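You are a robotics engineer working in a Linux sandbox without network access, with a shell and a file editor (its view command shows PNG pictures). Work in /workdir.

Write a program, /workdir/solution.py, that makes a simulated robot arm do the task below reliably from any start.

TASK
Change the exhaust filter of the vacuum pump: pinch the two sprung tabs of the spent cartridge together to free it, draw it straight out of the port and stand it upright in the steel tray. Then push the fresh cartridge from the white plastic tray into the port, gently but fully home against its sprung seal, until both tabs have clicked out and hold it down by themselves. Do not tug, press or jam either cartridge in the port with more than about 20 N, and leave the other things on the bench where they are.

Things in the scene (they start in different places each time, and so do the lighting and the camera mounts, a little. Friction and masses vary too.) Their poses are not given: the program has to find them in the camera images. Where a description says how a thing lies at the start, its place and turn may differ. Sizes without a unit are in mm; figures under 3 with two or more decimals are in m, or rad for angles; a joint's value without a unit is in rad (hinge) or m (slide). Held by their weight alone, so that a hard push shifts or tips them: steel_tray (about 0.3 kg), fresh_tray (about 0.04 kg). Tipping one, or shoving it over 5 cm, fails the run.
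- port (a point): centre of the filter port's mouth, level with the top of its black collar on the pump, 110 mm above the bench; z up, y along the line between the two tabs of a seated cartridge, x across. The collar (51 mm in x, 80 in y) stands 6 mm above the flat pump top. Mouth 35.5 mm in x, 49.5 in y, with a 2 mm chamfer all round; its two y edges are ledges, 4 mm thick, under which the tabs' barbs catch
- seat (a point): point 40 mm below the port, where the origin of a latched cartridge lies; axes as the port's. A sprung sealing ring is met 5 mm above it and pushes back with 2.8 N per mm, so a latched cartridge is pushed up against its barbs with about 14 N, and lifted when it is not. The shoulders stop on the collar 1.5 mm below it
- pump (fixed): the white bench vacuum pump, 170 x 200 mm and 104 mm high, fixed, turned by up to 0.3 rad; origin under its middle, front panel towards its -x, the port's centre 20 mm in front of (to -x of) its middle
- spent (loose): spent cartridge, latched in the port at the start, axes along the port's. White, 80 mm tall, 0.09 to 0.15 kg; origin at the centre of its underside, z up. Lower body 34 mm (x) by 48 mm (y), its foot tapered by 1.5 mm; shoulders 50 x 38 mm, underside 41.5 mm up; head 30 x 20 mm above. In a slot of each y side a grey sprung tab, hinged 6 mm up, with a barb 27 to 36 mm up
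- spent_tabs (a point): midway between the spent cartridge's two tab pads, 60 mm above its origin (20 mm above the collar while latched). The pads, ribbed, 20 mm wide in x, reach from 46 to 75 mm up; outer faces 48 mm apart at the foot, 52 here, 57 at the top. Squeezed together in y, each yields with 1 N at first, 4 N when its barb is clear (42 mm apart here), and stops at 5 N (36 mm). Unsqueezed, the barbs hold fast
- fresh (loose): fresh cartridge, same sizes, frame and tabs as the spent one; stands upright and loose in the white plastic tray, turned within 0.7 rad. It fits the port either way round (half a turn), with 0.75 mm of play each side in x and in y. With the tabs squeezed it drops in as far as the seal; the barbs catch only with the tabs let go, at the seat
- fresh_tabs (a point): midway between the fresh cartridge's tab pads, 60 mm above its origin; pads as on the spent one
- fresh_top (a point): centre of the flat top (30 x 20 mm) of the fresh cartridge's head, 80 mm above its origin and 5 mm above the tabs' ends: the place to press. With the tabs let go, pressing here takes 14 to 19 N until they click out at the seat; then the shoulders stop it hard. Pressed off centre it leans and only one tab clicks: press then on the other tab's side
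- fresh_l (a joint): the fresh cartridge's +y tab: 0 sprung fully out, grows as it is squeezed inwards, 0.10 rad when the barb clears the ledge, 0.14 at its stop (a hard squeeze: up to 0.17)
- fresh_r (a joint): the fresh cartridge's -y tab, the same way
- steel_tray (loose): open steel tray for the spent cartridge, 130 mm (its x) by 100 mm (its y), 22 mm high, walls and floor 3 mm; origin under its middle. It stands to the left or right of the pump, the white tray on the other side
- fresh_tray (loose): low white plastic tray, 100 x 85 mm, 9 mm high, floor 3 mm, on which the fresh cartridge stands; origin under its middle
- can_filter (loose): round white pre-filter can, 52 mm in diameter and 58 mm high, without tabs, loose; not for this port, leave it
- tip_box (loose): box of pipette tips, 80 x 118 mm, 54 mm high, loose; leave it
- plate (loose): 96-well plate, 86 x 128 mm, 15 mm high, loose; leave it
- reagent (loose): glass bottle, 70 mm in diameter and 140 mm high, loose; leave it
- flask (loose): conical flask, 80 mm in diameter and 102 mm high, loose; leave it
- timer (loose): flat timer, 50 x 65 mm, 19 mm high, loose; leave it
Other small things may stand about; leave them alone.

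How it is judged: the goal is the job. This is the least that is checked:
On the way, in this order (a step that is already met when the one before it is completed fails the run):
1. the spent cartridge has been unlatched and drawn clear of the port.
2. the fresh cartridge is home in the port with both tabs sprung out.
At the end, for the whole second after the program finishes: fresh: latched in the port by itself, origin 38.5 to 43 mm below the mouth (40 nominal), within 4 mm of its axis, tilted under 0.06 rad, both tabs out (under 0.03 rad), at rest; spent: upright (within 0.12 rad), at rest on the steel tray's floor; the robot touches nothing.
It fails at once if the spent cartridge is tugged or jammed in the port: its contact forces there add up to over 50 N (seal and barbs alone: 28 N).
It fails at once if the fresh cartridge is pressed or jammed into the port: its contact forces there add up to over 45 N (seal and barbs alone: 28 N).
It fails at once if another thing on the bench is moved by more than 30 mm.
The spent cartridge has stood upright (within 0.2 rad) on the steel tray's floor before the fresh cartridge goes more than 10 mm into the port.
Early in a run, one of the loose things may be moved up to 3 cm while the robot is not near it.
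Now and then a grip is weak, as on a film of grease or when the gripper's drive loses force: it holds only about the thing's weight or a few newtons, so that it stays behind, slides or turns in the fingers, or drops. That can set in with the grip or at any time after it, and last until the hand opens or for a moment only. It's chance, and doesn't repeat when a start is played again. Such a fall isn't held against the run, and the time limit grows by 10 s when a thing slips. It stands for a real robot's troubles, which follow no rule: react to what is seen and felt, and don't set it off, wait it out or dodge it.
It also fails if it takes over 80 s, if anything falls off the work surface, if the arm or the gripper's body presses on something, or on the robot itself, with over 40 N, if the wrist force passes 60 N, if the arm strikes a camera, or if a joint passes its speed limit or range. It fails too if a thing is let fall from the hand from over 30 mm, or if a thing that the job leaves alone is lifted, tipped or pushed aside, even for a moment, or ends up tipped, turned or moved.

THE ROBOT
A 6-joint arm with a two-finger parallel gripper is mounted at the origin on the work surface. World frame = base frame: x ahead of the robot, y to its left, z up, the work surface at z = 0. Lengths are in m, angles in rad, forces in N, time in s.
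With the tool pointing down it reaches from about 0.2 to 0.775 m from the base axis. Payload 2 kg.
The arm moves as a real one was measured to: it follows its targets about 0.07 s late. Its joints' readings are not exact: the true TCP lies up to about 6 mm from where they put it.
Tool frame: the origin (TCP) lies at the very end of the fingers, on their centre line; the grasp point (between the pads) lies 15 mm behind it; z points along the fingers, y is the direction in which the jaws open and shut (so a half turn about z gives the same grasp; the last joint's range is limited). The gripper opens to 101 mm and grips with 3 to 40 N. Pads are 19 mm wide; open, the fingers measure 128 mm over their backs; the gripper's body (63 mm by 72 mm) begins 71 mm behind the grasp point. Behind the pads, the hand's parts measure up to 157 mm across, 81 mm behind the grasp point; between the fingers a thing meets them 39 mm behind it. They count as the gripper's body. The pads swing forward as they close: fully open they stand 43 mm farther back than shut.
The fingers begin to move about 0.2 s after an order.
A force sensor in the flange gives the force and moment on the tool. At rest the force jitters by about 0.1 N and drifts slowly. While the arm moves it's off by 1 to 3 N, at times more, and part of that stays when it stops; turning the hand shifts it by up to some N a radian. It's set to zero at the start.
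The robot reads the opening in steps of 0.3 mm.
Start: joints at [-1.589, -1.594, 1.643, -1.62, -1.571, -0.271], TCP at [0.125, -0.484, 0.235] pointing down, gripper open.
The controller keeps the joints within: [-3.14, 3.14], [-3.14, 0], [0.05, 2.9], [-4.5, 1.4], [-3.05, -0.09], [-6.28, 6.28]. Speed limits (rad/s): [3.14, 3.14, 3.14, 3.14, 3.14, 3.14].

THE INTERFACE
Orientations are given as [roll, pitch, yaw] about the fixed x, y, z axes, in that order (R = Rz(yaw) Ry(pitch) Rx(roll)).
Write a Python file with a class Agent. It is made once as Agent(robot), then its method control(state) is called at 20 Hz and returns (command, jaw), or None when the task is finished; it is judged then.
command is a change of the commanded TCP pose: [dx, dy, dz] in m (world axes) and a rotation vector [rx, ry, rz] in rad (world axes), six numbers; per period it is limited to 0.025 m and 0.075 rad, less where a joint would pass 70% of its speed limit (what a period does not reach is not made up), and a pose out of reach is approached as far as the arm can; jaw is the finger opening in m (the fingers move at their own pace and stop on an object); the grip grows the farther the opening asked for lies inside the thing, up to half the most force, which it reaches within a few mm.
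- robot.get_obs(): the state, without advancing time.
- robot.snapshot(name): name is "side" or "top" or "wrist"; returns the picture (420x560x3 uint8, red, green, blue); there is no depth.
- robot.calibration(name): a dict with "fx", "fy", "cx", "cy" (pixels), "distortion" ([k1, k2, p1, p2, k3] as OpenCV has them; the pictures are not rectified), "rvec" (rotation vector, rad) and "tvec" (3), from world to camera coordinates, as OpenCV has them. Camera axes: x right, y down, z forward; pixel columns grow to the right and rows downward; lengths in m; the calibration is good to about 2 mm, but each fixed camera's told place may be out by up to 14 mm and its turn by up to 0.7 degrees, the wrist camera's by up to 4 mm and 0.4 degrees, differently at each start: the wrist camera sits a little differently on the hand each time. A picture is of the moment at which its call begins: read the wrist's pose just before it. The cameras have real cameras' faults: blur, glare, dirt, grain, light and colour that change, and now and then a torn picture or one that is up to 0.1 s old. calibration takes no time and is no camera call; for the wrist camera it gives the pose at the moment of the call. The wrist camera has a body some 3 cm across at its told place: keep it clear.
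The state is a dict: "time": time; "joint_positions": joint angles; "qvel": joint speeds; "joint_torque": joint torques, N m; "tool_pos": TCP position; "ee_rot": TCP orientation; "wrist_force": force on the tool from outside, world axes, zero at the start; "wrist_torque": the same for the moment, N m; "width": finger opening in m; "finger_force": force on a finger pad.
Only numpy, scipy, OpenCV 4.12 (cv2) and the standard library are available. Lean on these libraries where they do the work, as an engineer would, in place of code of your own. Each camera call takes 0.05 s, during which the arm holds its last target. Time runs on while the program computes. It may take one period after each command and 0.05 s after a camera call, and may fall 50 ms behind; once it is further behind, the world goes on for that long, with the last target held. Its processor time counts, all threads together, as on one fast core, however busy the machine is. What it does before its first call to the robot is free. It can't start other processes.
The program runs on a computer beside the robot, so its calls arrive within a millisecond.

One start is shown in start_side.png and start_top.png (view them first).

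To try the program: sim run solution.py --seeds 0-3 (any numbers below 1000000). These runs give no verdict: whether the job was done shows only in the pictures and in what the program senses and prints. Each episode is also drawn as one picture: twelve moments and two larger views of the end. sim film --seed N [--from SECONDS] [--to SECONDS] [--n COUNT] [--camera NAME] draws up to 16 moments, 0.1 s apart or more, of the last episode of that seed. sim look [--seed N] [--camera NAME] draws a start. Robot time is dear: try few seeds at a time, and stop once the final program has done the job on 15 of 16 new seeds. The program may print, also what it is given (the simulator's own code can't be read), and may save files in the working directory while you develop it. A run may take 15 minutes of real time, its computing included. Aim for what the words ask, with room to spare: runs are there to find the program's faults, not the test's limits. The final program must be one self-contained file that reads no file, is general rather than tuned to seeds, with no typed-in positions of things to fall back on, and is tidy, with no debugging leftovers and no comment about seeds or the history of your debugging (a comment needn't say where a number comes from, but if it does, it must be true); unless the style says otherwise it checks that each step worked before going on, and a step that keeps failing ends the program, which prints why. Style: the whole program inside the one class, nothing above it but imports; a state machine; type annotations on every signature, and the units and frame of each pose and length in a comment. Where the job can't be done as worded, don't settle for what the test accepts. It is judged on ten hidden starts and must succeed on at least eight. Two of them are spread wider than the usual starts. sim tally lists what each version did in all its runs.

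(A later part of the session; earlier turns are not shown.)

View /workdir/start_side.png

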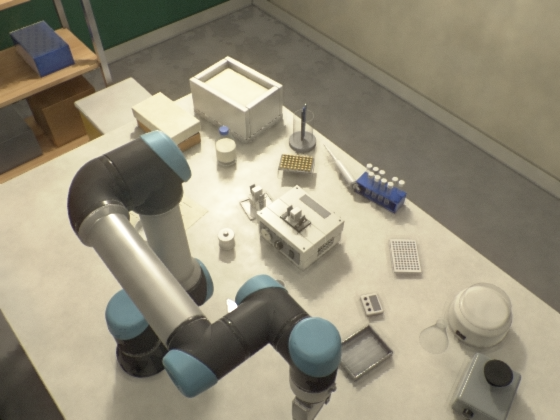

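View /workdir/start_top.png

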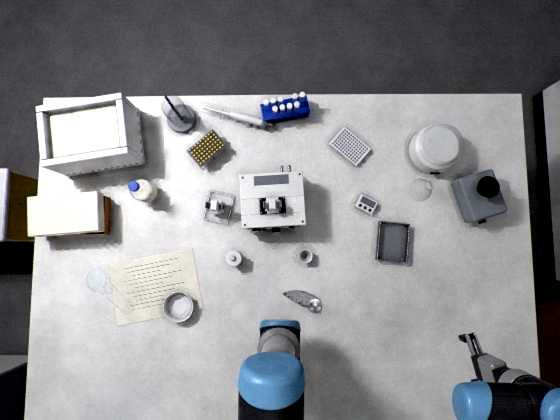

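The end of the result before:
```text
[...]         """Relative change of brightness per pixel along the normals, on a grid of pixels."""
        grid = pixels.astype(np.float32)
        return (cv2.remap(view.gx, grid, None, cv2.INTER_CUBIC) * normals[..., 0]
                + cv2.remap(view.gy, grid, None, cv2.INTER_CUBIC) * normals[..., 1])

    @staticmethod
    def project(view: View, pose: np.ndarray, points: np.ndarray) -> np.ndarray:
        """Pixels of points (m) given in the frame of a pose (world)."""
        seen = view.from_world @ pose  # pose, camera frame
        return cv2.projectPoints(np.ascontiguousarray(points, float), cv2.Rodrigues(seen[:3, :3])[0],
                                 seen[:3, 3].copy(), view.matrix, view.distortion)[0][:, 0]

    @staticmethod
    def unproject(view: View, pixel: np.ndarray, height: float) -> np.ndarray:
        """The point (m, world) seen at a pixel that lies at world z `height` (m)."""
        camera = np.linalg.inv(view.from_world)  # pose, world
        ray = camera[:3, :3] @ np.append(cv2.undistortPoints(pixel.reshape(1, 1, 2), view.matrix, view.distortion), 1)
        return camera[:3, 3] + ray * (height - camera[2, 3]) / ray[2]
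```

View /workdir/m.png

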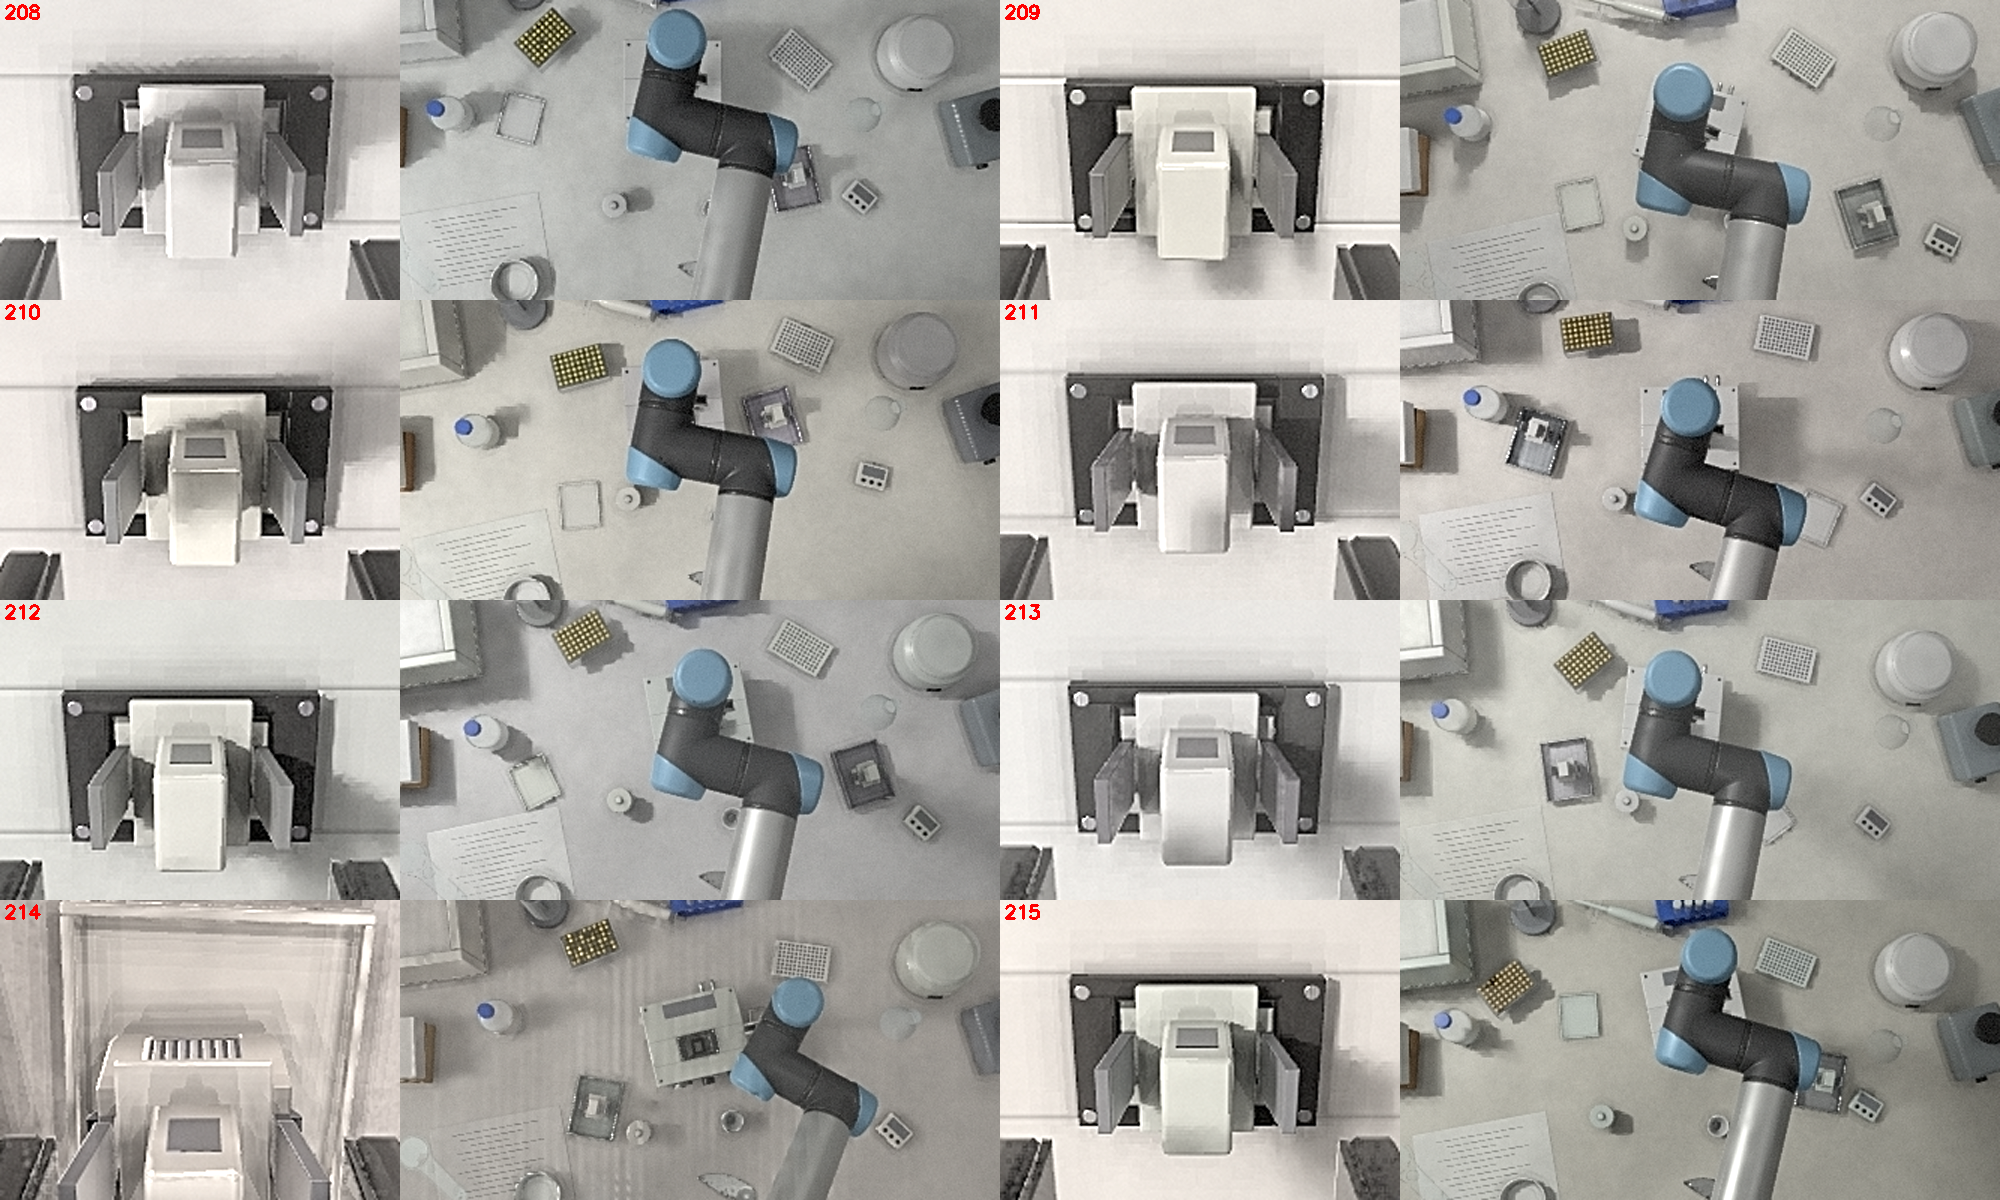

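View /workdir/pics/part_3_214.png

```bash
cd /workdir; sed -n 285,560p solution.py
```

```bash
cd /workdir; sed -n 560,808p solution.py; sim look --seed 214 --camera top; sim look --seed 214 --camera side; cat dev/logged.py dev/rd.py dev/ed.py
```

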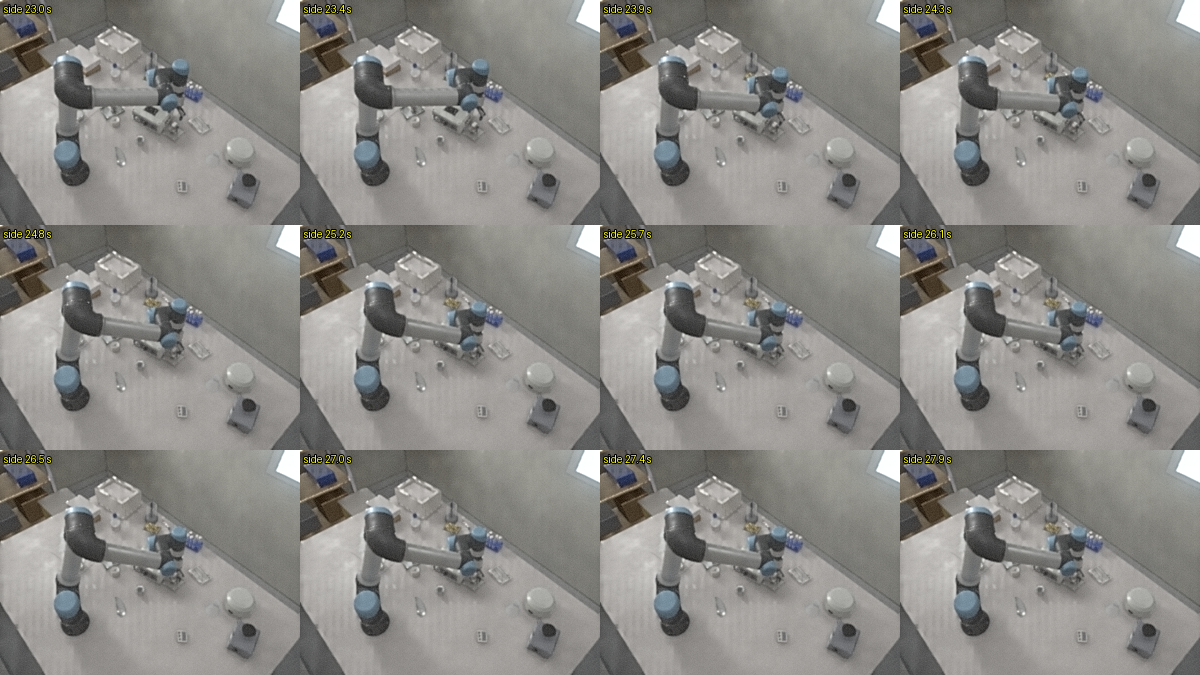

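```text
            step = np.clip((limit + 1.5 - self.force()[2]) * 4e-5, 6e-5, 5e-4)  # m
            yield self.command(self.pose(self.give(self.UP) - step * self.UP) @ self.target)
        yield from self.wait(0.25)
        pressed, bottom = self.force()[2], self.tool()[2, 3]  # N, m (world z)
        while self.force()[2] > 4.0 and self.tool()[2, 3] < bottom + 0.008:
            yield self.command(self.pose(self.give(self.UP) + 3e-4 * self.UP) @ self.target)
        rebound = self.tool()[2, 3] - bottom  # m, 1.5 mm when the barbs stop it

        yield from self.move(self.over(self.port, self.CHECK_HEIGHT), 0.15)
        if pressed < 10.0:
            return self.setback("nothing was there to press", "search")
        self.jaw = self.JAW_CLEAR  # the hand then casts the shadow it cast on the spent cartridge
        yield from self.await_jaw()
        left, right = self.tab_shifts(self.look())  # m
        if rebound < 0.0032 and left + right < 0.003:
            return "done"
        self.press_offset = 0.006 * np.sign(left - right) * (abs(left - right) > 0.003)  # m, to the tab still in
        self.cartridge = self.in_port(self.SEAL_DEPTH)
        return self.setback("the tabs have not both clicked out", "press")

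    def search(self) -> Steps:
        """Looks for a cartridge that is not where it should be."""
        last = self.cartridge[:3, 3]  # m, world
        self.jaw = self.JAW_CLEAR
        yield from self.await_jaw()
        if np.linalg.norm((last - self.port[:3, 3])[:2]) < 0.03:
            yield from self.rise(self.port[2, 3] + 0.10)  # m, world z
            yield from self.move(self.over(self.port, 0.10))  # m above the mouth
            guesses = [self.in_port(depth) for depth in np.arange(self.SEAT_DEPTH, -0.001, -0.005)]
            score, pose = self.locate(self.look(), self.cartridge_model(docked=True), guesses, 0.003,
                                      (0.002, 0.002, 0.002, 0.01, 0.01, 0.02))
            if score > 0.22:
                guided = self.depth(pose) > self.GUIDED_DEPTH
                self.cartridge = self.in_port(self.depth(pose)) if guided else self.level(pose)
                return "press" if self.part == "fresh" and guided else "pinch"

        tray = self.on_floor(self.fresh_places[0] if self.part == "fresh" else self.steel_trays[0])[:3, 3]  # m, world
        if np.linalg.norm((last - tray)[:2]) < 0.03 and (found := (yield from self.inspect(tray))):
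            return found

        side = "left" if last[1] > self.port[1, 3] else "right"
        for name in ("pump", side) if self.over_pump(last, 0.0) else (side, "pump"):
            hand, before = self.lookouts[name]
            yield from self.rise(self.bench + self.TRAVEL_HEIGHT)
            self.jaw = self.JAW_OPEN
            yield from self.move(hand)
            yield from self.await_jaw()
            support = self.bench + (self.PUMP_TOP if name == "pump" else 0.0015)  # m, world z
            for place in self.new_arrivals(self.without_collar(self.look()), before, support):
                if found := (yield from self.inspect(place)):
                    return found
        return self.setback("the cartridge is not found", "search")

    def inspect(self, place: np.ndarray) -> Steps:
        """Looks closely at a place (m, world); if the cartridge is there, gives the state that deals with it."""
        self.jaw = self.JAW_CLEAR
        yield from self.rise(place[2] + 0.13)  # m, world z
        yield from self.move(self.lookout(place, place[2] + 0.15))  # m, world z
        score, pose = self.resting_cartridge(self.without_collar(self.look()), place)
        if score < 0.23:
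            return None
        self.cartridge = pose
        if pose[2, 2] < 0.8:
            return "raise_fallen"
        return self.take_up_fresh() if self.part == "spent" and self.stands_in_tray(pose) else "approach"

    def raise_fallen(self) -> Steps:
        """Grips a lying cartridge with a slanted hand and stands it on its tray."""
        lying, tray = self.cartridge, self.fresh_places[0]  # poses, world
        if self.part == "spent":
            yield from self.travel(self.over(self.steel_trays[0], self.TRAVEL_HEIGHT))
            if not self.refind_steel_tray(self.look()):
                return self.setback("the steel tray is not seen", "raise_fallen")
            tray = self.steel_trays[0]
        tray = self.on_floor(tray)
        hand, width, place = self.plan_raise(lying, tray)

        self.jaw = self.JAW_CLEAR if width == self.TAB_WIDTH else width + 0.018
        outside = hand @ self.pose((0, 0, -0.03))  # TCP pose, world
        yield from self.travel(outside)
        yield from self.tare()
        for opening in (self.jaw, width + 0.012):  # m; narrower fingers may pass what lies beside it
            if opening < self.jaw:
                yield from self.work_jaw(opening, 0.0)
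            swing = self.pad_setback(opening) - self.pad_setback(width)  # m, along the tool's z
            left = (hand - self.target)[:3, 3] @ hand[:3, 2] + swing  # m
            if (yield from self.slide(hand[:3, 2], left, 0.025, 7.0)):
                break
        if not (yield from self.grip(lying, width)):
            yield from self.release()
            yield from self.move(outside)
            return self.setback("the lying cartridge is not gripped", "search")

        height = self.port[2, 3] + 0.06  # m, world z of the cartridge's origin on the way
        yield from self.glide(self.pose((0, 0, max(height - lying[2, 3], 0.05))) @ self.target, self.CARRY_SPEED)
        yield from self.move(self.hand_for(self.pose((0, 0, height - place[2, 3])) @ place), self.CARRY_SPEED)
        yield from self.set_down(place)
        yield from self.glide(self.target @ self.pose((0, 0, -0.07)))  # m, tool frame
        self.cartridge = self.facing_ahead(self.cartridge)
        yield from self.glide(self.over(self.cartridge, 0.15))  # m above its origin
        return "check_standing" if self.part == "spent" else "approach"

    def take_up_fresh(self) -> str:
        self.part = "fresh"
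        self.cartridge = self.on_floor(self.fresh_places[0])
        return "approach"

    # ------------------------------------------------------------ manipulation

    def grip(self, cartridge: np.ndarray, width: float) -> Steps:
        """Closes on a cartridge (pose, world) that is `width` (m) wide; tells if it holds."""
        yield from self.tare()
        yield from self.work_jaw(width - self.SQUEEZE, width)
        if abs(self.obs["width"] - width) > 0.004 or self.obs["finger_force"] < 8.0:
            return False
        self.held = np.linalg.inv(self.tool()) @ cartridge
        return True

    def release(self) -> Steps:
        """Lets go without lifting or pushing what is held."""
        if self.held is not None:
            self.cartridge, self.held = self.carried(), None
        self.jaw = self.obs["width"] - 0.002  # m, takes up the squeeze
        yield from self.work_jaw(self.JAW_CLEAR, self.obs["width"])

    def work_jaw(self, opening: float, stop: float) -> Steps:
        """Moves the fingers slowly to `opening` (m); a thing stops them at `stop` (m).

        The hand moves along its z against the pads' swing, and gives way to any force.
        """
        count = int(abs(opening - self.jaw) / 0.0022) + 2
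        orders = np.linspace(self.jaw, opening, count)  # m
        swing = self.pad_setback(self.obs["width"])  # m, along the tool's z
        for tick in range(count + 6):
            self.jaw = float(orders[min(tick, count - 1)])
            coming = max(orders[np.clip(tick - 2, 0, count - 1)], stop)  # the fingers lag the arm
            advance, swing = self.pad_setback(coming) - swing, self.pad_setback(coming)
            yield self.command(self.pose(self.give(np.zeros(3))) @ self.target @ self.pose((0, 0, advance)))

    def await_jaw(self) -> Steps:
        for _ in range(30):
            if abs(self.obs["width"] - self.jaw) < 0.002:
                break
            yield self.command(self.target)

    def set_down(self, place: np.ndarray) -> Steps:
        """Stands the carried cartridge at `place` (pose, world), feeling for the floor."""
        yield from self.move(self.hand_for(self.pose((0, 0, 0.026)) @ place), self.CARRY_SPEED)  # m above it
        yield from self.tare()
        if (yield from self.slide(-self.UP, 0.018, 0.035, 4.0)):  # m, m/s, N
            yield from self.slide(-self.UP, 0.020, 0.012, 2.5)  # m, m/s, N
        yield from self.release()
        self.cartridge = place

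    def hand_for(self, cartridge: np.ndarray) -> np.ndarray:
        """TCP pose (world) that puts the carried cartridge at an upright pose (world).

        A turn in the fingers that is within the camera's error is not corrected.
        """
        hand = cartridge @ np.linalg.inv(self.held)
        if Rotation.from_matrix((self.DOWN @ self.held)[:3, :3]).magnitude() < 0.07:
            hand = self.over(cartridge, 0.0)
            hand[:3, 3] -= hand[:3, :3] @ self.held[:3, 3]
        return hand

    def plan_raise(self, lying: np.ndarray, tray: np.ndarray) -> tuple[np.ndarray, float, np.ndarray]:
        """Chooses how to grip a lying cartridge and how to stand it on a tray (poses, world).

        Returns the TCP pose (world), the gripped width (m) and the standing pose (world).
        """
        on_tab = abs(lying[2, 1]) > abs(lying[2, 0])  # then the head is gripped instead of the tabs
        jaws = lying[:3, 0 if on_tab else 1]
        grasp_point = lying[:3, :3] @ (0, 0, 0.066) + lying[:3, 3]  # m, world
        upward = np.cross(jaws, lying[:3, 2])
        upward *= np.sign(upward[2])
        width = self.HEAD_WIDTH if on_tab else self.TAB_WIDTH  # m
        plans = []
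        for slant in np.arange(0.5, 1.55, 0.125):  # rad, between the hand's axis and the cartridge's
            for way in (1, -1):
                axis = -np.cos(slant) * lying[:3, 2] - np.sin(slant) * upward
                hand = np.eye(4)  # TCP pose, world
                hand[:3, :3] = np.column_stack([np.cross(way * jaws, axis), way * jaws, axis])
                hand[:3, 3] = grasp_point + (0.009 + self.pad_setback(width)) * axis
                for place in self.turned(tray, np.pi, np.pi / 4)[1:]:
                    standing = place @ np.linalg.inv(lying) @ hand  # TCP pose, world
                    room = np.minimum([self.clearance(hand), self.clearance(standing)], 0.015)  # m
                    turning = abs(self.yaw(hand)) + abs(self.yaw(standing) - self.yaw(hand)) + abs(self.yaw(standing))
                    leaning = np.sum(np.arccos([-hand[2, 2], -standing[2, 2]]) ** 2)  # upright passes more things
                    if room.min() > -0.005:
                        plans.append((room.sum() - 0.002 * turning - 0.015 * leaning, (hand, width, place)))
        if not plans:
            raise self.Failed("the fallen cartridge lies where the hand cannot get at it")
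        return self.ranked(plans)[0][1]

    def clearance(self, hand: np.ndarray) -> float:
        """Room (m) that a TCP pose (world) leaves to the bench, the pump and the arm's own shoulder and reach."""
        wrist = hand[:3, 3] - 0.333 * hand[:3, 2]  # m, world: where the last two axes meet
        heading = np.arctan2(wrist[1], wrist[0]) - np.arcsin(min(0.133 / np.linalg.norm(wrist[:2]), 1.0))  # rad
        outward = np.array([np.cos(heading), np.sin(heading), 0.0])  # the arm's plane, world
        link = np.cross(np.cross(self.UP, outward), hand[:3, 2])  # from the wrist to the forearm's end
        if np.linalg.norm(link) < 0.35:  # near the wrist's singular pose
            return -1.0
        forearm = wrist + 0.1 * link / np.linalg.norm(link)  # m, world
        ahead = forearm @ outward  # m
        stretch = np.hypot(ahead, forearm[2] - 0.163)  # m, from the shoulder

        balls = np.array([  # m, tool frame: centre and radius of the camera, the hand's parts and the wrist
            [0.093, 0, -0.174, 0.04], [0, 0.04, -0.025, 0.005], [0, -0.04, -0.025, 0.005],
            [0, 0.045, -0.09, 0.025], [0, -0.045, -0.09, 0.025], [0, 0, -0.12, 0.045],
            [0, 0, -0.22, 0.06], [0, 0, -0.333, 0.075]])
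        centres = np.vstack([balls[:, :3] @ hand[:3, :3].T + hand[:3, 3], forearm])  # m, world
        from_pump = np.abs((centres - self.port[:3, 3]) @ self.port[:3, :3] - self.PUMP_CENTRE) - self.PUMP_HALF
        room = np.minimum(np.linalg.norm(np.maximum(from_pump, 0), axis=1), centres[:, 2] - self.bench)
        return float(min((room - np.append(balls[:, 3], 0.085)).min(), 0.78 - stretch, ahead - 0.20))

    # ------------------------------------------------------------------ motion

    def travel(self, goal: np.ndarray) -> Steps:
        """Takes the empty hand to a TCP pose (world) by a way above the things on the bench."""
        height = self.bench + self.TRAVEL_HEIGHT  # m, world z
        yield from self.rise(height)
        if goal[2, 3] < height:
            yield from self.glide(self.pose((0, 0, height - goal[2, 3])) @ goal)
        yield from self.move(goal)

    def rise(self, height: float) -> Steps:
        """Goes straight up, if the TCP is below world z `height` (m)."""
        if self.target[2, 3] < height - 0.005:
            yield from self.glide(self.pose((0, 0, height - self.target[2, 3])) @ self.target)

    def move(self, goal: np.ndarray, speed: float = 0.5) -> Steps:
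        """Goes to a TCP pose (world) at up to `speed` (m/s) and checks the arrival."""
        for _ in range(3):
            yield from self.glide(goal, speed)
            yield from self.wait(0.2)
            miss = np.linalg.inv(goal) @ self.tool()  # pose, the goal's frame
            if np.linalg.norm(miss[:3, 3]) < 0.001 and Rotation.from_matrix(miss[:3, :3]).magnitude() < 0.005:
                return
            yield from self.wait(0.2)
            self.target = self.tool()  # the controller has cut a step short
        raise self.Failed("the arm does not reach its goal")

    def glide(self, goal: np.ndarray, speed: float = 0.5) -> Steps:
        """Commands a smooth straight move to a TCP pose (world) at up to `speed` (m/s)."""
        start, before = self.target, self.force()  # TCP pose (world), N
        shift = goal[:3, 3] - start[:3, 3]  # m, world
        spin = self.yaw(goal) - self.yaw(start)  # rad, never through half a turn: spares the last joint's range
        tilt = Rotation.from_matrix((self.pose((0, 0, 0), -spin) @ goal)[:3, :3] @ start[:3, :3].T).as_rotvec()
        length, angle = np.linalg.norm(shift), np.hypot(spin, np.linalg.norm(tilt))  # m, rad
        seconds = max(1.5 * length / speed, np.sqrt(1.5 * length / speed), np.sqrt(0.7 * angle), 0.1,
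                      1.0 * angle + 1.2 * length)
        count = int(np.ceil(seconds / self.PERIOD))
        for time in np.arange(1, count + 1) / count:
            part = time * time * (3 - 2 * time)
            pose = self.pose((0, 0, 0), part * spin) @ self.rigid((0, 0, 0), part * tilt) @ start
            pose[:3, 3] = start[:3, 3] + part * shift
            yield self.command(pose)
            if np.linalg.norm(self.force() - before) > 18.0 + 8.0 * angle:
                yield self.command(self.pose(-0.004 * shift / (length + 1e-6)) @ self.tool())
                raise self.Failed("the hand has bumped into something")

    def slide(self, way: np.ndarray, length: float, speed: float, limit: float) -> Steps:
        """Moves `length` (m) along a direction (world) at `speed` (m/s), giving way sideways.

        Tells whether it got there before the resistance passed `limit` (N).
        """
        step = 0.0  # m
        while length > 1e-6:
            if -self.force() @ way > limit:
                yield self.command(self.pose(way * ((self.tool() - self.target)[:3, 3] @ way)) @ self.target)
                return False
            step = min(step + 4e-4, speed * self.PERIOD, length)
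            length -= step
            yield self.command(self.pose(step * way + self.give(way)) @ self.target)
        return True
```

```text

    def give(self, stiff: np.ndarray) -> np.ndarray:
        """A step (m, world) that yields to the force, except along `stiff` (a direction, world, or zero)."""
        force = self.force() - (self.force() @ stiff) * stiff  # N, world
        size = np.linalg.norm(force)
        return force / (size + 1e-9) * np.clip((size - 1.5) * 5e-5, 0, 3e-4)

    def wait(self, seconds: float) -> Steps:
        for _ in range(round(seconds / self.PERIOD)):
            yield self.command(self.target)

    def tare(self) -> Steps:
        readings = []
        for _ in range(3):
            yield self.command(self.target)
            readings.append(self.obs["wrist_force"])
        self.force_zero = np.mean(readings, axis=0)

    def command(self, pose: np.ndarray) -> np.ndarray:
        """The command that moves the target to a TCP pose (world); watches the grip."""
        if self.held is not None and self.obs["width"] < self.jaw + 0.002:
            self.cartridge, self.held = self.carried(), None
            raise self.Dropped
        turn = Rotation.from_matrix(pose[:3, :3] @ self.target[:3, :3].T).as_rotvec()
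        shift = pose[:3, 3] - self.target[:3, 3]  # m, world
        self.target = pose
        return np.concatenate([shift, turn])

    def force(self) -> np.ndarray:
        """Force on the tool (N, world) since the last tare."""
        return np.asarray(self.obs["wrist_force"]) - self.force_zero

    # ---------------------------------------------------------------- geometry

    def tool(self) -> np.ndarray:
        """Measured TCP pose (world)."""
        return self.rigid(self.obs["tool_pos"], Rotation.from_euler("xyz", self.obs["ee_rot"]).as_rotvec())

    def carried(self) -> np.ndarray:
        """Pose (world) of the gripped cartridge."""
        return self.tool() @ self.held

    @staticmethod
    def rigid(position: Sequence[float], rotvec: Sequence[float]) -> np.ndarray:
        """Pose from a position (m) and a rotation vector (rad), in their frame."""
        pose = np.eye(4)
        pose[:3, :3] = cv2.Rodrigues(np.asarray(rotvec, float))[0]
        pose[:3, 3] = position
        return pose

    def pose(self, position: Sequence[float], yaw: float = 0.0) -> np.ndarray:
        """Upright pose from a position (m) and a yaw (rad), in their frame."""
        return self.rigid(position, (0, 0, yaw))

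    @staticmethod
    def yaw(pose: np.ndarray) -> float:
        """Heading (rad, world) of a pose's x axis."""
        return float(np.arctan2(pose[1, 0], pose[0, 0]))

    def level(self, pose: np.ndarray) -> np.ndarray:
        """The pose (world) without its tilt."""
        return self.pose(pose[:3, 3], self.yaw(pose))

    def facing_ahead(self, cartridge: np.ndarray) -> np.ndarray:
        """Of an upright cartridge's two equal poses (world), the one nearer to the hand's rest."""
        yaw = self.yaw(cartridge)
        return self.pose(cartridge[:3, 3], yaw - np.pi * np.sign(yaw) * (abs(yaw) > 1.9))

    def on_floor(self, pose: np.ndarray) -> np.ndarray:
        """The pose (world), upright and at the height of a tray's floor."""
        return self.pose((pose[0, 3], pose[1, 3], self.bench + self.TRAY_FLOOR), self.yaw(pose))

    def in_port(self, depth: float) -> np.ndarray:
        """Pose (world) of a cartridge `depth` (m) below the mouth."""
        return self.port @ self.pose((0, 0, -depth))

    def depth(self, cartridge: np.ndarray) -> float:
        """How far (m) a cartridge (pose, world) is inside the port; 0 if it is elsewhere."""
        offset = cartridge[:3, 3] - self.port[:3, 3]  # m, world
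        return float(-offset[2]) if np.linalg.norm(offset[:2]) < 0.015 else 0.0

    def over_pump(self, point: np.ndarray, margin: float) -> bool:
        """Whether a point (m, world) is over the pump's outline, widened by `margin` (m)."""
        local = (point[:3] - self.port[:3, 3]) @ self.port[:3, :3] - self.PUMP_CENTRE  # m, pump frame
        return bool(np.all(np.abs(local[:2]) < self.PUMP_HALF[:2] + margin))

    def stands_in_tray(self, cartridge: np.ndarray) -> bool:
        """Whether a cartridge (pose, world) is upright with its whole foot inside the steel tray."""
        local = np.linalg.inv(self.steel_trays[0]) @ cartridge  # pose, tray frame
        extent = np.abs(local[:2, 3]) + np.abs(local[:2, :2]) @ (0.017, 0.024)  # m, tray frame
        return bool(cartridge[2, 2] > np.cos(0.15) and np.all(extent < (0.062, 0.047)))

    def over(self, pose: np.ndarray, height: float) -> np.ndarray:
        """TCP pose (world) pointing down, `height` (m) above a pose (world) and turned like it."""
        return self.level(pose) @ self.pose((0, 0, height)) @ self.DOWN

    def lookout(self, point: np.ndarray, height: float) -> np.ndarray:
        """TCP pose at world z `height` (m) with the wrist camera over a point (m, world)."""
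        return self.rigid((max(point[0] - 0.045, 0.33), point[1], height), (0, -0.25, 0)) @ self.DOWN

    def turned(self, pose: np.ndarray, span: float, step: float) -> list[np.ndarray]:
        """A pose (world) turned about its z by up to `span` (rad) each way."""
        count = round(span / step)
        return [pose @ self.pose((0, 0, 0), step * index) for index in range(-count, count + 1)]

    def rest_poses(self, place: np.ndarray, step: float) -> list[np.ndarray]:
        """Poses (world) in which a cartridge can rest around a place (m, world), `step` (rad) apart in yaw."""
        lying = (self.rigid((0.04, 0, 0.016), (0, 0.2 - np.pi / 2, 0)),  # on foot and shoulder
                 self.rigid((0.04, 0, 0.035), (0, -0.24 - np.pi / 2, 0)),  # on shoulder and head
                 self.rigid((0, 0.04, 0.026), (np.pi / 2 - 0.03, 0, 0)))  # on a tab
        return (self.turned(self.pose(place), np.pi / 2, step)[1:]
                + [pose @ rest for pose in self.turned(self.pose(place), np.pi, step)[1:] for rest in lying])

    def rocked(self, lying: np.ndarray) -> list[np.ndarray]:
        """A lying cartridge's pose (world) turned and pitched a little about its middle."""
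        middle = (lying @ (0, 0, 0.04, 1))[:3]  # m, world
        across = np.cross(lying[:3, 2], (0, 0, 1))
        return [self.pose(middle, yaw) @ self.rigid((0, 0, 0), pitch * across) @ self.pose(-middle) @ lying
                for yaw in (-0.06, 0.0, 0.06) for pitch in (-0.2, -0.1, 0.0, 0.1, 0.2)]

    @staticmethod
    def pad_setback(width: float) -> float:
        """How far (m, tool z) the fingertips stand behind the TCP at an opening (m)."""
        return float(0.0547 - np.sqrt(0.0548**2 - (0.0032 + min(width, 0.101) / 2) ** 2))

    # ------------------------------------------------------------------ models
    # A model has one row per box: centre (mm) and sizes (mm) in the thing's frame,
    # roll about its x (rad) and tone. A box without thickness is a patch on a face.

    def cartridge_model(self, kind: str = "whole", docked: bool = False) -> np.ndarray:
        """kind: 'whole', 'lying', 'pinched' or 'plain' (what shows from afar); docked: the body is in the port."""
        plain = kind == "plain"
        rows = [[0, 0, 78.8, 29, 19.3, 0, 0, self.BRIGHT],  # top of the head
                [15, 0, 64, 0, 11.5, 15, 0, self.DARK],  # label
                [0, 0, 63, 29, 19.3, 31.5, 0, self.HIDES if plain else self.EITHER],  # head
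                [0, 0, 44.4, 48.5, 38.5, 5.8, 0, self.HIDES if plain else self.BRIGHT],  # shoulders
                [0, 0, 22.25, 34, 48, 38.5, 0, self.HIDES if plain or docked else self.EITHER]]  # body
        for side in (1, -1):
            if kind == "pinched":
                rows.append([0, side * 23, 66, 20, 18, 40, 0, self.HIDES])  # tab and finger
            else:
                rows.append([0, side * 24.3, 60, 20, 4, 29.3, -side * 0.154, self.EITHER if docked else self.DARK])
            if kind in ("whole", "lying") and not docked:
                rows.append([0, side * 24.2, 24, 20, 0, 36, 0, self.DARK])  # stem of the tab
        if kind == "lying":
            rows += [[17, 0, 22, 0, 26, 27, 0, self.DARK],  # vent
                     [24.3, 0, 44.4, 0, 38, 5.5, 0, self.BRIGHT],  # edge of the shoulder
                     [17, 0, 22.25, 0, 48, 38.5, 0, self.EITHER],  # face of the body
                     [14.6, 0, 63, 0, 19, 31, 0, self.BRIGHT]]  # face of the head
        return np.array(rows, float)

    def pump_model(self) -> np.ndarray:
        """Collar, label and screws of the pump's top, and the cartridge that hides some; port frame."""
        rows = [[0, 0, -3, 51, 80, 6, 0, self.DARK], [82, 0, -6, 30, 110, 0, 0, self.DARK]]
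        rows += [[x, y, -5.5, 5.5, 5.5, 0, 0, self.DARK] for x in (95, -55) for y in (90, -90)]
        rows += [[0, 0, 4, 50, 38, 6, 0, self.HIDES], [0, 0, 24, 30, 56, 32, 0, self.HIDES]]
        return np.array(rows, float)

    def steel_model(self) -> np.ndarray:
        return np.array([[0, 0, 11, 130, 100, 22, 0, self.DARK]], float)

    def white_model(self) -> np.ndarray:
        """The white tray's bright rim, shaded inner wall and bright floor."""
        return np.array([[0, 0, 9, 101, 86, 0, 0, self.BRIGHT], [0, 0, 9, 95, 80, 0, 0, self.DARK],
                         [0, 0, 3, 86, 71, 0, 0, self.BRIGHT]], float)

    def finger_model(self) -> np.ndarray:
        """The two fingertips at the present opening; tool frame."""
        gap, back = 500 * self.obs["width"], 1000 * self.pad_setback(self.obs["width"])  # mm
        return np.array([[0, side * (gap + 6.35), -back - 15.2, 18, 12.6, 30.4, 0, self.DARK] for side in (1, -1)])

    # -------------------------------------------------------------- perception

    def finger_shift(self, view: View) -> np.ndarray:
        """Where the fingers are seen, less where they are (m, tool frame): the camera mount's error."""
        tool = self.tool()
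        _, seen = self.locate(view, self.finger_model(), [tool], 0.01, (0.004, 0.004, 0.004, 0, 0, 0))
        return (np.linalg.inv(tool) @ seen)[:3, 3]

    def steel_candidates(self, view: View, top: View, centre: np.ndarray) -> list[Match]:
        """Likely steel trays around `centre` (m, world), judged in the wrist and top pictures."""
        model = self.steel_model()
        return self.ranked([(score + 0.5 * self.sweep(top, model, [pose], 0.025)[0][0], pose)
                            for score, pose in self.scan(view, model, centre, 4, 0.11, 0.9)
                            if not self.over_pump(pose[:3, 3], 0.02)] + [(0.0, self.pose(centre))])

    def refind_steel_tray(self, view: View) -> bool:
        """Measures the likeliest steel tray anew, as it may have been moved; else puts it last."""
        guess = self.on_floor(self.steel_trays.pop(0))  # pose, world
        score, pose = self.locate(view, self.steel_model(), self.turned(guess, 0.24, 0.06), 0.05, self.UPRIGHT)
        seen = score > 0.27
        self.steel_trays = [pose] + self.steel_trays if seen else self.steel_trays + [guess]
        return seen

    def fresh_candidates(self, view: View, centre: np.ndarray) -> list[Match]:
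        """Likely cartridges on a white tray around `centre` (m, world)."""
        tray_model, head_model = self.white_model(), self.cartridge_model("plain")
        places = (self.scan(view, tray_model, centre, 4, 0.11, 1.0)
                  + self.scan(view, self.cartridge_model(), centre + (0, 0, self.TRAY_FLOOR), 5, 0.085, 1.5))
        found = [(0.0, self.pose(centre))]
        for _, place in places:
            if not self.over_pump(place[:3, 3], 0.02):
                upright = self.pose((place[0, 3], place[1, 3], 0.0))  # pose, world
                score, _ = self.sweep(view, tray_model, self.turned(upright, 1.0, 0.05), 0.018)[0]
                extra, cartridge = self.sweep(view, head_model, self.turned(upright, 1.5, 0.15), 0.018)[0]
                found.append((score + extra, cartridge))
        return self.distinct(found, 0.04)

    def track_held(self, view: View) -> None:
        """Measures the pinched cartridge's pose in the hand; it may have slid or turned."""
        model, tool = self.cartridge_model("pinched", self.depth(self.carried()) > 0.015), self.tool()
        sigma = (0.004, 0.004, 0.003, 0.01, 0.01, 0.02)  # m and rad, world
        score, pose = self.locate(view, model, [tool @ self.held], 0.004, sigma)
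        pads = self.pose((0, 0, 0.066))  # m, cartridge frame: it turns about this point
        guesses = [tool @ self.DOWN @ self.pose((0, 0, -self.GRASP_HEIGHT - slid))
                   @ pads @ self.rigid((0, 0, 0), (0, pitch, 0)) @ np.linalg.inv(pads)
                   for slid in np.arange(-0.018, 0.025, 0.006) for pitch in np.arange(-0.4, 0.41, 0.1)]
        slip_score, slipped = self.locate(view, model, guesses, 0.006, sigma)
        if slip_score > score + 0.06:
            score, pose = slip_score, slipped
        if score > 0.2:
            self.held = np.linalg.inv(tool) @ pose

    def tab_profiles(self, view: View) -> list[np.ndarray]:
        """Brightness slopes across the +y and the -y tab of a seated cartridge, going outwards."""
        reaches = np.arange(0.011, 0.035, self.TAB_STEP)  # m, port frame
        profiles = []
        for side in (1, -1):
            points = [(x, side * y, 0.035) for y in reaches for x in np.linspace(-0.001, 0.008, 9)]  # m, port frame
            pixels = self.project(view, self.port, np.array(points)).reshape(len(reaches), -1, 2)
            outward = pixels[-1, 0] - pixels[0, 0]
            profiles.append(self.slope(view, pixels, outward / np.linalg.norm(outward)).mean(axis=1))
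        return [np.tanh(profile / 0.05).astype(np.float32) for profile in profiles]

    def tab_shifts(self, view: View) -> np.ndarray:
        """How far (m) the ends of the +y and the -y tab stand inside those of a latched cartridge."""
        first, last = (round(length / self.TAB_STEP) for length in (0.010, 0.021))  # the tab's end in a profile
        shifts = []
        for latched, now in zip(self.latched_tabs, self.tab_profiles(view)):
            likeness = cv2.matchTemplate(now, latched[first:last], cv2.TM_CCORR_NORMED)
            shifts.append((first - likeness.argmax()) * self.TAB_STEP)
        return np.array(shifts)

    def without_collar(self, view: View) -> View:
        """Blanks the empty port, whose edges can pass for a cartridge's."""
        corners = np.array([(1, 1, 0), (1, -1, 0), (-1, -1, 0), (-1, 1, 0)]) * (0.029, 0.044, 0)  # m, port frame
        pixels = np.clip(self.project(view, self.port, corners), -5000, 5000).astype(np.int32)
        for gradient in (view.gx, view.gy):
            cv2.fillConvexPoly(gradient, pixels, 0.0)
picture: /workdir/pics/look_68.png
picture: /workdir/pics/look_69.png
import sys,pickle,time,os
sys.path.insert(0,'/workdir')
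import numpy as np
import solution
from scipy.spatial.transform import Rotation
def fmt(a):
    if isinstance(a,np.ndarray) and a.shape==(4,4):
        return '['+' '.join(f'{x:.1f}' for x in a[:3,3]*1000)+' | '+' '.join(f'{x:.3f}' for x in Rotation.from_matrix(a[:3,:3]).as_euler('xyz'))+']'
    if isinstance(a,np.ndarray): return '('+' '.join(f'{x:.2f}' for x in a.ravel())+')'
    if isinstance(a,(tuple,list)): return ' '.join(fmt(x) for x in a)
    if isinstance(a,(float,np.floating)): return f'{a:.4f}' if abs(a)<.1 else f'{a:.2f}'
    return str(a)
class Agent(solution.Agent):
    def __init__(s,robot):
        super().__init__(robot);s.n=f'/workdir/data/r{int(time.time()*10)%10**7}_{os.urandom(2).hex()}.pkl';print('log',s.n);s.last=None;s.nv=-1;s.quiet=False;s.L=dict(views=[],trace=[],notes=[],fits=[])
    def note(s,*a):
        s.L['notes'].append(f"{s.obs['time']:.1f} {s.state} "+fmt(a))
    def make_view(s,grey,cal,camera):
        v=super().make_view(grey,cal,camera);s.nv+=1;v.idx=s.nv
        s.L['views'].append((s.state,s.obs,cal,grey.astype('uint8'),camera,s.camera_shift.copy()));return v
    def locate(s,view,model,*a,**k):
        r=super().locate(view,model,*a,**k)
        if not s.quiet and s.state!='survey': s.L['fits'].append((view.idx,model,r));s.note('locate',view.idx,r)
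        return r
    def steel_candidates(s,*a):
        r=super().steel_candidates(*a);s.note('steel',r[:2]);return r
    def fresh_candidates(s,*a):
        r=super().fresh_candidates(*a);s.note('white',r[:2]);return r
    def track_held(s,view):
        s.quiet=True;super().track_held(view);s.quiet=False
        m=s.cartridge_model('pinched');r=s.sweep(view,m,[s.carried()],0)[0];s.L['fits'].append((view.idx,m,r));s.note('held',view.idx,r[0],s.DOWN@s.held,s.obs['width'],s.obs['finger_force'])
    def new_arrivals(s,view,*a):
        r=super().new_arrivals(view,*a);s.note('arrivals',view.idx,r);return r
    def resting_cartridge(s,view,*a):
        s.quiet=True;r=super().resting_cartridge(view,*a);s.quiet=False;s.L['fits'].append((view.idx,s.cartridge_model('lying'),r));s.note('resting',view.idx,r,r[1][:3,2]);return r
    def plan_raise(s,*a):
        r=super().plan_raise(*a);s.note('plan',r,s.clearance(r[0]),s.clearance(r[2]@np.linalg.inv(a[0])@r[0]));return r
    def tab_shifts(s,v):
        r=super().tab_shifts(v);s.note('tabs',v.idx,r*1000);s.L['fits'].append((v.idx,s.cartridge_model(docked=True),(0,s.in_port(.04))));return r
    def inject(s,r): return r
    def control(s,st):
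        try: r=s.inject(super().control(st))
        except Exception:
            import traceback;traceback.print_exc(file=sys.stdout);r=None
        s.L['trace'].append((s.state,st,s.target,s.jaw,s.force_zero))
        if r is None or s.state!=s.last or len(s.L['trace'])>60:
            s.last=s.state
            with open(s.n,'ab') as f: pickle.dump(s.L,f)
            s.L={k:[] for k in s.L}
        return r
import sys,pickle,glob,os;sys.path[:0]=['/workdir','/workdir/dev']
from mont import *
import solution,vis
from logged import fmt
from scipy.spatial.transform import Rotation
np.set_printoptions(precision=2,suppress=True,linewidth=200)
def load(n):
    L={}
    with open(n,'rb') as f:
        while True:
            try: d=pickle.load(f)
            except EOFError: return L
            for k in d: L.setdefault(k,[]).extend(d[k])
def logs(): return sorted(glob.glob('/workdir/data/r*.pkl'),key=os.path.getmtime)
A=solution.Agent(None)
def view(L,i):
    state,A.obs,cal,im,cam,A.camera_shift=L['views'][i];g=im.mean(2) if im.ndim==3 else im;v=A.make_view(g.astype('float32'),cal,cam);v.image=im if im.ndim==3 else np.dstack([im]*3);return v
def draw(v,m,P,size=400,r=None):
    uv=A.outline(v,m,P,3)[1];r=r or max(60,np.ptp(uv,axis=0).max()*.62)
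    return cv2.resize(vis.V.draw(A,v,m,P,c=(uv.min(0)+uv.max(0))/2,r=r,f=size/2/r),(size,size))
def fits(L,cols=5,states=None):
    last={}
    for i,m,(q,P) in L['fits']:
        if L['views'][i][0]!='survey' and (not states or L['views'][i][0] in states): last[i]=(m,q,P)
    mont([draw(view(L,i),m,P) for i,(m,q,P) in last.items()],cols,tags=[f'{i} {L["views"][i][0]} {q:.2f}' for i,(m,q,P) in last.items()])
def trace(L,t0,t1,step=1):
    for s,o,T,j,z in L['trace'][::step]:
        if t0<=o['time']<=t1: print(f"{o['time']:.2f} {s[:8]} z{o['tool_pos'][2]*1000:.2f} tgt",T[:3,3]*1000,'F',o['wrist_force']-z,f"jaw {j*1000:.1f} w {o['width']*1000:.1f} ff {o['finger_force']:.1f}")
def notes(L): print('\n'.join(L['notes']))
s=open('/workdir/solution.py').read()
def rep(a,b):
    global s
    assert s.count(a)>=1,a
    s=s.replace(a,b)
def between(a,b,new):
    global s
    i=s.index(a);j=s.index(b,i);s=s[:i]+new+s[j:]
def save(): open('/workdir/solution.py','w').write(s)
```

View /workdir/pics/look_68.png

```bash
cd /workdir; sim run dev/logged.py --seeds 214 | grep -v drawn; python3 - <<'E'
import sys;sys.path[:0]=['dev']
from rd import *
L=load(logs()[-1]);notes(L);trace(L,23.5,28)
import cv2
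ims=[L['views'][i][3] for i in (-3,-2,-1)]
print([L['views'][i][0] for i in (-3,-2,-1)])
cv2.imwrite('m2.png',np.hstack(ims))
E
```

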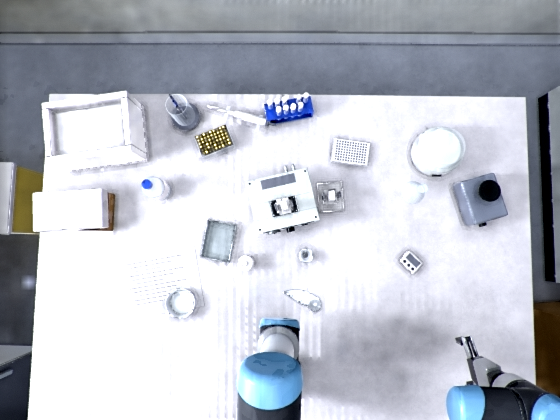

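```text
seed 214: ran (27.94 s, 3.69 s of it while the program computed)
  peaks (forces smoothed over 0.04 s; joint_speed as a share of its limit): {'wrist_N': 28.91, 'joint_speed': 0.44}
  printed:
    log /workdir/data/r2166060_88d9.pkl
    Gave up in state 'pinch' (fresh cartridge): the arm does not reach its goal.
1 run
2.6 survey steel 0.44 [562.0 -166.2 0.0 | 0.000 0.000 0.112] 0.29 [598.3 -133.9 0.0 | 0.000 0.000 0.283]
5.0 survey steel 0.79 [408.3 202.6 0.0 | 0.000 0.000 -0.155] 0.39 [386.5 206.0 0.0 | 0.000 0.000 -0.156]
5.0 survey white 0.54 [574.6 -163.8 -0.0 | 0.000 0.000 0.150] 0.41 [390.0 -425.6 -0.0 | 0.000 0.000 -0.750]
8.2 find_port locate 4 0.58 [537.2 -10.9 104.6 | -0.003 0.021 0.258]
9.3 find_port locate 5 0.60 [537.5 -10.4 104.5 | -0.002 0.018 0.258]
13.8 lift held 6 0.40 [-0.1 -0.4 -48.6 | -0.008 0.022 -0.008] 0.0341 19.62
15.8 stand held 7 0.36 [-0.8 -0.3 -47.7 | -0.004 0.038 -0.009] 0.0341 19.62
15.8 stand locate 7 0.45 [407.0 206.3 -2.5 | 0.000 0.000 -0.152]
20.4 check_standing locate 8 0.29 [408.4 205.7 2.6 | -0.007 0.014 -0.175]
23.0 approach locate 9 0.25 [577.6 -163.7 -2.5 | 0.000 0.000 0.151]
24.1 approach locate 10 0.29 [578.2 -163.1 -2.5 | 0.000 0.000 0.154]
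23.55 approach z147.33 tgt [ 575.07 -163.74  139.73] F [ 2.01 -1.32  1.24] jaw 67.0 w 67.0 ff 0.0
23.60 approach z145.51 tgt [ 575.55 -163.73  131.73] F [ 1.96 -1.45  2.1 ] jaw 67.0 w 67.0 ff 0.0
23.65 approach z140.92 tgt [ 576.09 -163.72  122.55] F [ 1.19 -1.07  2.21] jaw 67.0 w 67.0 ff 0.0
23.70 approach z133.56 tgt [ 576.63 -163.71  113.37] F [ 1.97 -2.24  1.19] jaw 67.0 w 67.0 ff 0.0
23.75 approach z124.77 tgt [ 577.11 -163.7   105.36] F [ 1.82 -1.43  1.48] jaw 67.0 w 67.0 ff 0.0
23.80 approach z115.63 tgt [ 577.44 -163.69   99.69] F [ 1.47 -1.16 -0.38] jaw 67.0 w 67.0 ff 0.0
23.85 approach z107.37 tgt [ 577.57 -163.69   97.55] F [ 0.61 -2.16 -1.56] jaw 67.0 w 67.0 ff 0.0
23.90 approach z101.26 tgt [ 577.57 -163.69   97.55] F [ 1.42 -1.27 -0.51] jaw 67.0 w 67.0 ff 0.0
23.95 approach z98.04 tgt [ 577.57 -163.69   97.55] F [ 1.25 -1.6  -1.03] jaw 67.0 w 67.0 ff 0.0
24.00 approach z97.26 tgt [ 577.57 -163.69   97.55] F [ 1.7  -1.9  -0.23] jaw 67.0 w 67.0 ff 0.0
24.05 approach z97.32 tgt [ 577.57 -163.69   97.55] F [ 1.68 -1.94  0.15] jaw 67.0 w 67.0 ff 0.0
24.10 pinch z97.45 tgt [ 577.57 -163.68   96.86] F [ 1.99 -1.87 -0.05] jaw 67.0 w 67.0 ff 0.0
24.39 pinch z97.48 tgt [ 577.6  -163.67   94.93] F [ 2.07 -1.84  0.47] jaw 67.0 w 67.0 ff 0.0
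24.44 pinch z96.90 tgt [ 577.63 -163.64   91.93] F [ 2.05 -1.8   0.49] jaw 67.0 w 67.0 ff 0.0
24.49 pinch z95.30 tgt [ 577.67 -163.6    88.04] F [ 2.4  -1.29  0.85] jaw 67.0 w 67.0 ff 0.0
24.54 pinch z92.56 tgt [ 577.72 -163.55   83.44] F [ 1.52 -1.    1.54] jaw 67.0 w 67.0 ff 0.0
24.59 pinch z88.94 tgt [ 577.78 -163.5    78.3 ] F [ 1.41 -1.89  1.7 ] jaw 67.0 w 67.0 ff 0.0
24.64 pinch z84.49 tgt [ 577.84 -163.45   72.8 ] F [ 2.37 -2.27  0.45] jaw 67.0 w 67.0 ff 0.0
24.69 pinch z79.46 tgt [ 577.9  -163.4    67.13] F [ 1.76 -2.12  1.35] jaw 67.0 w 67.0 ff 0.0
24.74 pinch z73.97 tgt [ 577.96 -163.34   61.45] F [ 2.66 -1.49  0.3 ] jaw 67.0 w 67.0 ff 0.0
24.79 pinch z68.38 tgt [ 578.02 -163.29   55.96] F [ 2.77 -1.56  2.04] jaw 67.0 w 67.0 ff 0.0
24.84 pinch z62.73 tgt [ 578.08 -163.24   50.82] F [ 1.74 -1.07  0.74] jaw 67.0 w 67.0 ff 0.0
24.89 pinch z57.21 tgt [ 578.13 -163.19   46.21] F [ 3.43 -2.2   1.1 ] jaw 67.0 w 67.0 ff 0.0
24.94 pinch z51.97 tgt [ 578.17 -163.15   42.32] F [ 2.12 -1.78 -0.06] jaw 67.0 w 67.0 ff 0.0
24.99 pinch z47.29 tgt [ 578.2  -163.12   39.32] F [ 2.46 -1.22  0.26] jaw 67.0 w 67.0 ff 0.0
25.04 pinch z43.24 tgt [ 578.23 -163.11   37.39] F [ 1.74 -0.79  0.75] jaw 67.0 w 67.0 ff 0.0
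25.09 pinch z40.01 tgt [ 578.23 -163.1    36.71] F [ 1.56 -1.15  0.78] jaw 67.0 w 67.0 ff 0.0
25.14 pinch z38.55 tgt [ 578.23 -163.1    36.71] F [ 5.07 -8.48 10.69] jaw 67.0 w 67.0 ff 0.0
25.19 pinch z37.97 tgt [ 578.23 -163.1    36.71] F [ 4.97 -9.73 10.85] jaw 67.0 w 67.0 ff 0.0
25.24 pinch z37.85 tgt [ 578.23 -163.1    36.71] F [ 4.55 -9.22 10.31] jaw 67.0 w 67.0 ff 0.0
25.29 pinch z37.85 tgt [ 578.23 -163.1    36.71] F [ 4.68 -8.85  9.88] jaw 67.0 w 67.0 ff 0.0
25.34 pinch z37.84 tgt [ 578.23 -163.1    36.71] F [ 4.53 -9.09  9.6 ] jaw 67.0 w 67.0 ff 0.0
25.39 pinch z37.86 tgt [ 578.23 -163.1    36.71] F [ 4.69 -8.96  9.64] jaw 67.0 w 67.0 ff 0.0
25.44 pinch z37.86 tgt [ 578.23 -163.1    36.71] F [ 4.74 -8.93  9.6 ] jaw 67.0 w 67.0 ff 0.0
25.49 pinch z37.85 tgt [ 578.23 -163.1    36.71] F [ 4.94 -8.81  9.46] jaw 67.0 w 67.0 ff 0.0
25.54 pinch z37.85 tgt [ 578.84 -164.06   37.56] F [ 4.89 -9.03  9.45] jaw 67.0 w 67.0 ff 0.0
25.59 pinch z37.83 tgt [ 578.45 -163.44   37.01] F [ 4.78 -9.75 10.39] jaw 67.0 w 67.0 ff 0.0
25.64 pinch z37.74 tgt [ 578.23 -163.1    36.71] F [  5.51 -11.62  13.03] jaw 67.0 w 67.0 ff 0.0
25.69 pinch z37.64 tgt [ 578.23 -163.1    36.71] F [  6.05 -14.17  15.87] jaw 67.0 w 67.0 ff 0.0
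25.74 pinch z37.59 tgt [ 578.23 -163.1    36.71] F [  6.48 -15.17  16.66] jaw 67.0 w 67.0 ff 0.0
25.79 pinch z37.60 tgt [ 578.23 -163.1    36.71] F [  7.03 -15.3   16.46] jaw 67.0 w 67.0 ff 0.0
25.84 pinch z37.61 tgt [ 578.23 -163.1    36.71] F [  7.07 -15.04  16.14] jaw 67.0 w 67.0 ff 0.0
25.89 pinch z37.60 tgt [ 578.23 -163.1    36.71] F [  7.1  -14.88  16.12] jaw 67.0 w 67.0 ff 0.0
25.94 pinch z37.62 tgt [ 578.23 -163.1    36.71] F [  7.09 -15.08  16.  ] jaw 67.0 w 67.0 ff 0.0
25.99 pinch z37.61 tgt [ 578.23 -163.1    36.71] F [  7.07 -15.    16.24] jaw 67.0 w 67.0 ff 0.0
26.04 pinch z37.62 tgt [ 578.23 -163.1    36.71] F [  7.1  -15.17  16.18] jaw 67.0 w 67.0 ff 0.0
26.09 pinch z37.60 tgt [ 578.74 -163.83   37.37] F [  7.06 -15.09  16.17] jaw 67.0 w 67.0 ff 0.0
26.14 pinch z37.60 tgt [ 578.41 -163.35   36.94] F [  7.29 -15.62  16.74] jaw 67.0 w 67.0 ff 0.0
26.19 pinch z37.52 tgt [ 578.23 -163.1    36.71] F [  7.57 -17.44  19.01] jaw 67.0 w 67.0 ff 0.0
26.24 pinch z37.45 tgt [ 578.23 -163.1    36.71] F [  8.23 -19.32  21.4 ] jaw 67.0 w 67.0 ff 0.0
26.29 pinch z37.42 tgt [ 578.23 -163.1    36.71] F [  8.58 -20.12  21.95] jaw 67.0 w 67.0 ff 0.0
26.34 pinch z37.42 tgt [ 578.23 -163.1    36.71] F [  9.18 -20.08  21.57] jaw 67.0 w 67.0 ff 0.0
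26.39 pinch z37.42 tgt [ 578.23 -163.1    36.71] F [  9.28 -19.96  21.56] jaw 67.0 w 67.0 ff 0.0
26.44 pinch z37.43 tgt [ 578.23 -163.1    36.71] F [  8.96 -19.9   21.39] jaw 67.0 w 67.0 ff 0.0
26.49 pinch z37.44 tgt [ 578.23 -163.1    36.71] F [  9.14 -20.25  21.45] jaw 67.0 w 67.0 ff 0.0
26.54 pinch z37.44 tgt [ 578.23 -163.1    36.71] F [  9.11 -20.03  21.37] jaw 67.0 w 67.0 ff 0.0
26.59 pinch z37.44 tgt [ 578.23 -163.1    36.71] F [  9.08 -20.04  21.56] jaw 67.0 w 67.0 ff 0.0
26.64 pinch z37.44 tgt [ 578.81 -163.89   37.44] F [  9.07 -20.05  21.3 ] jaw 67.0 w 67.0 ff 0.0
['check_standing', 'approach', 'approach']
```

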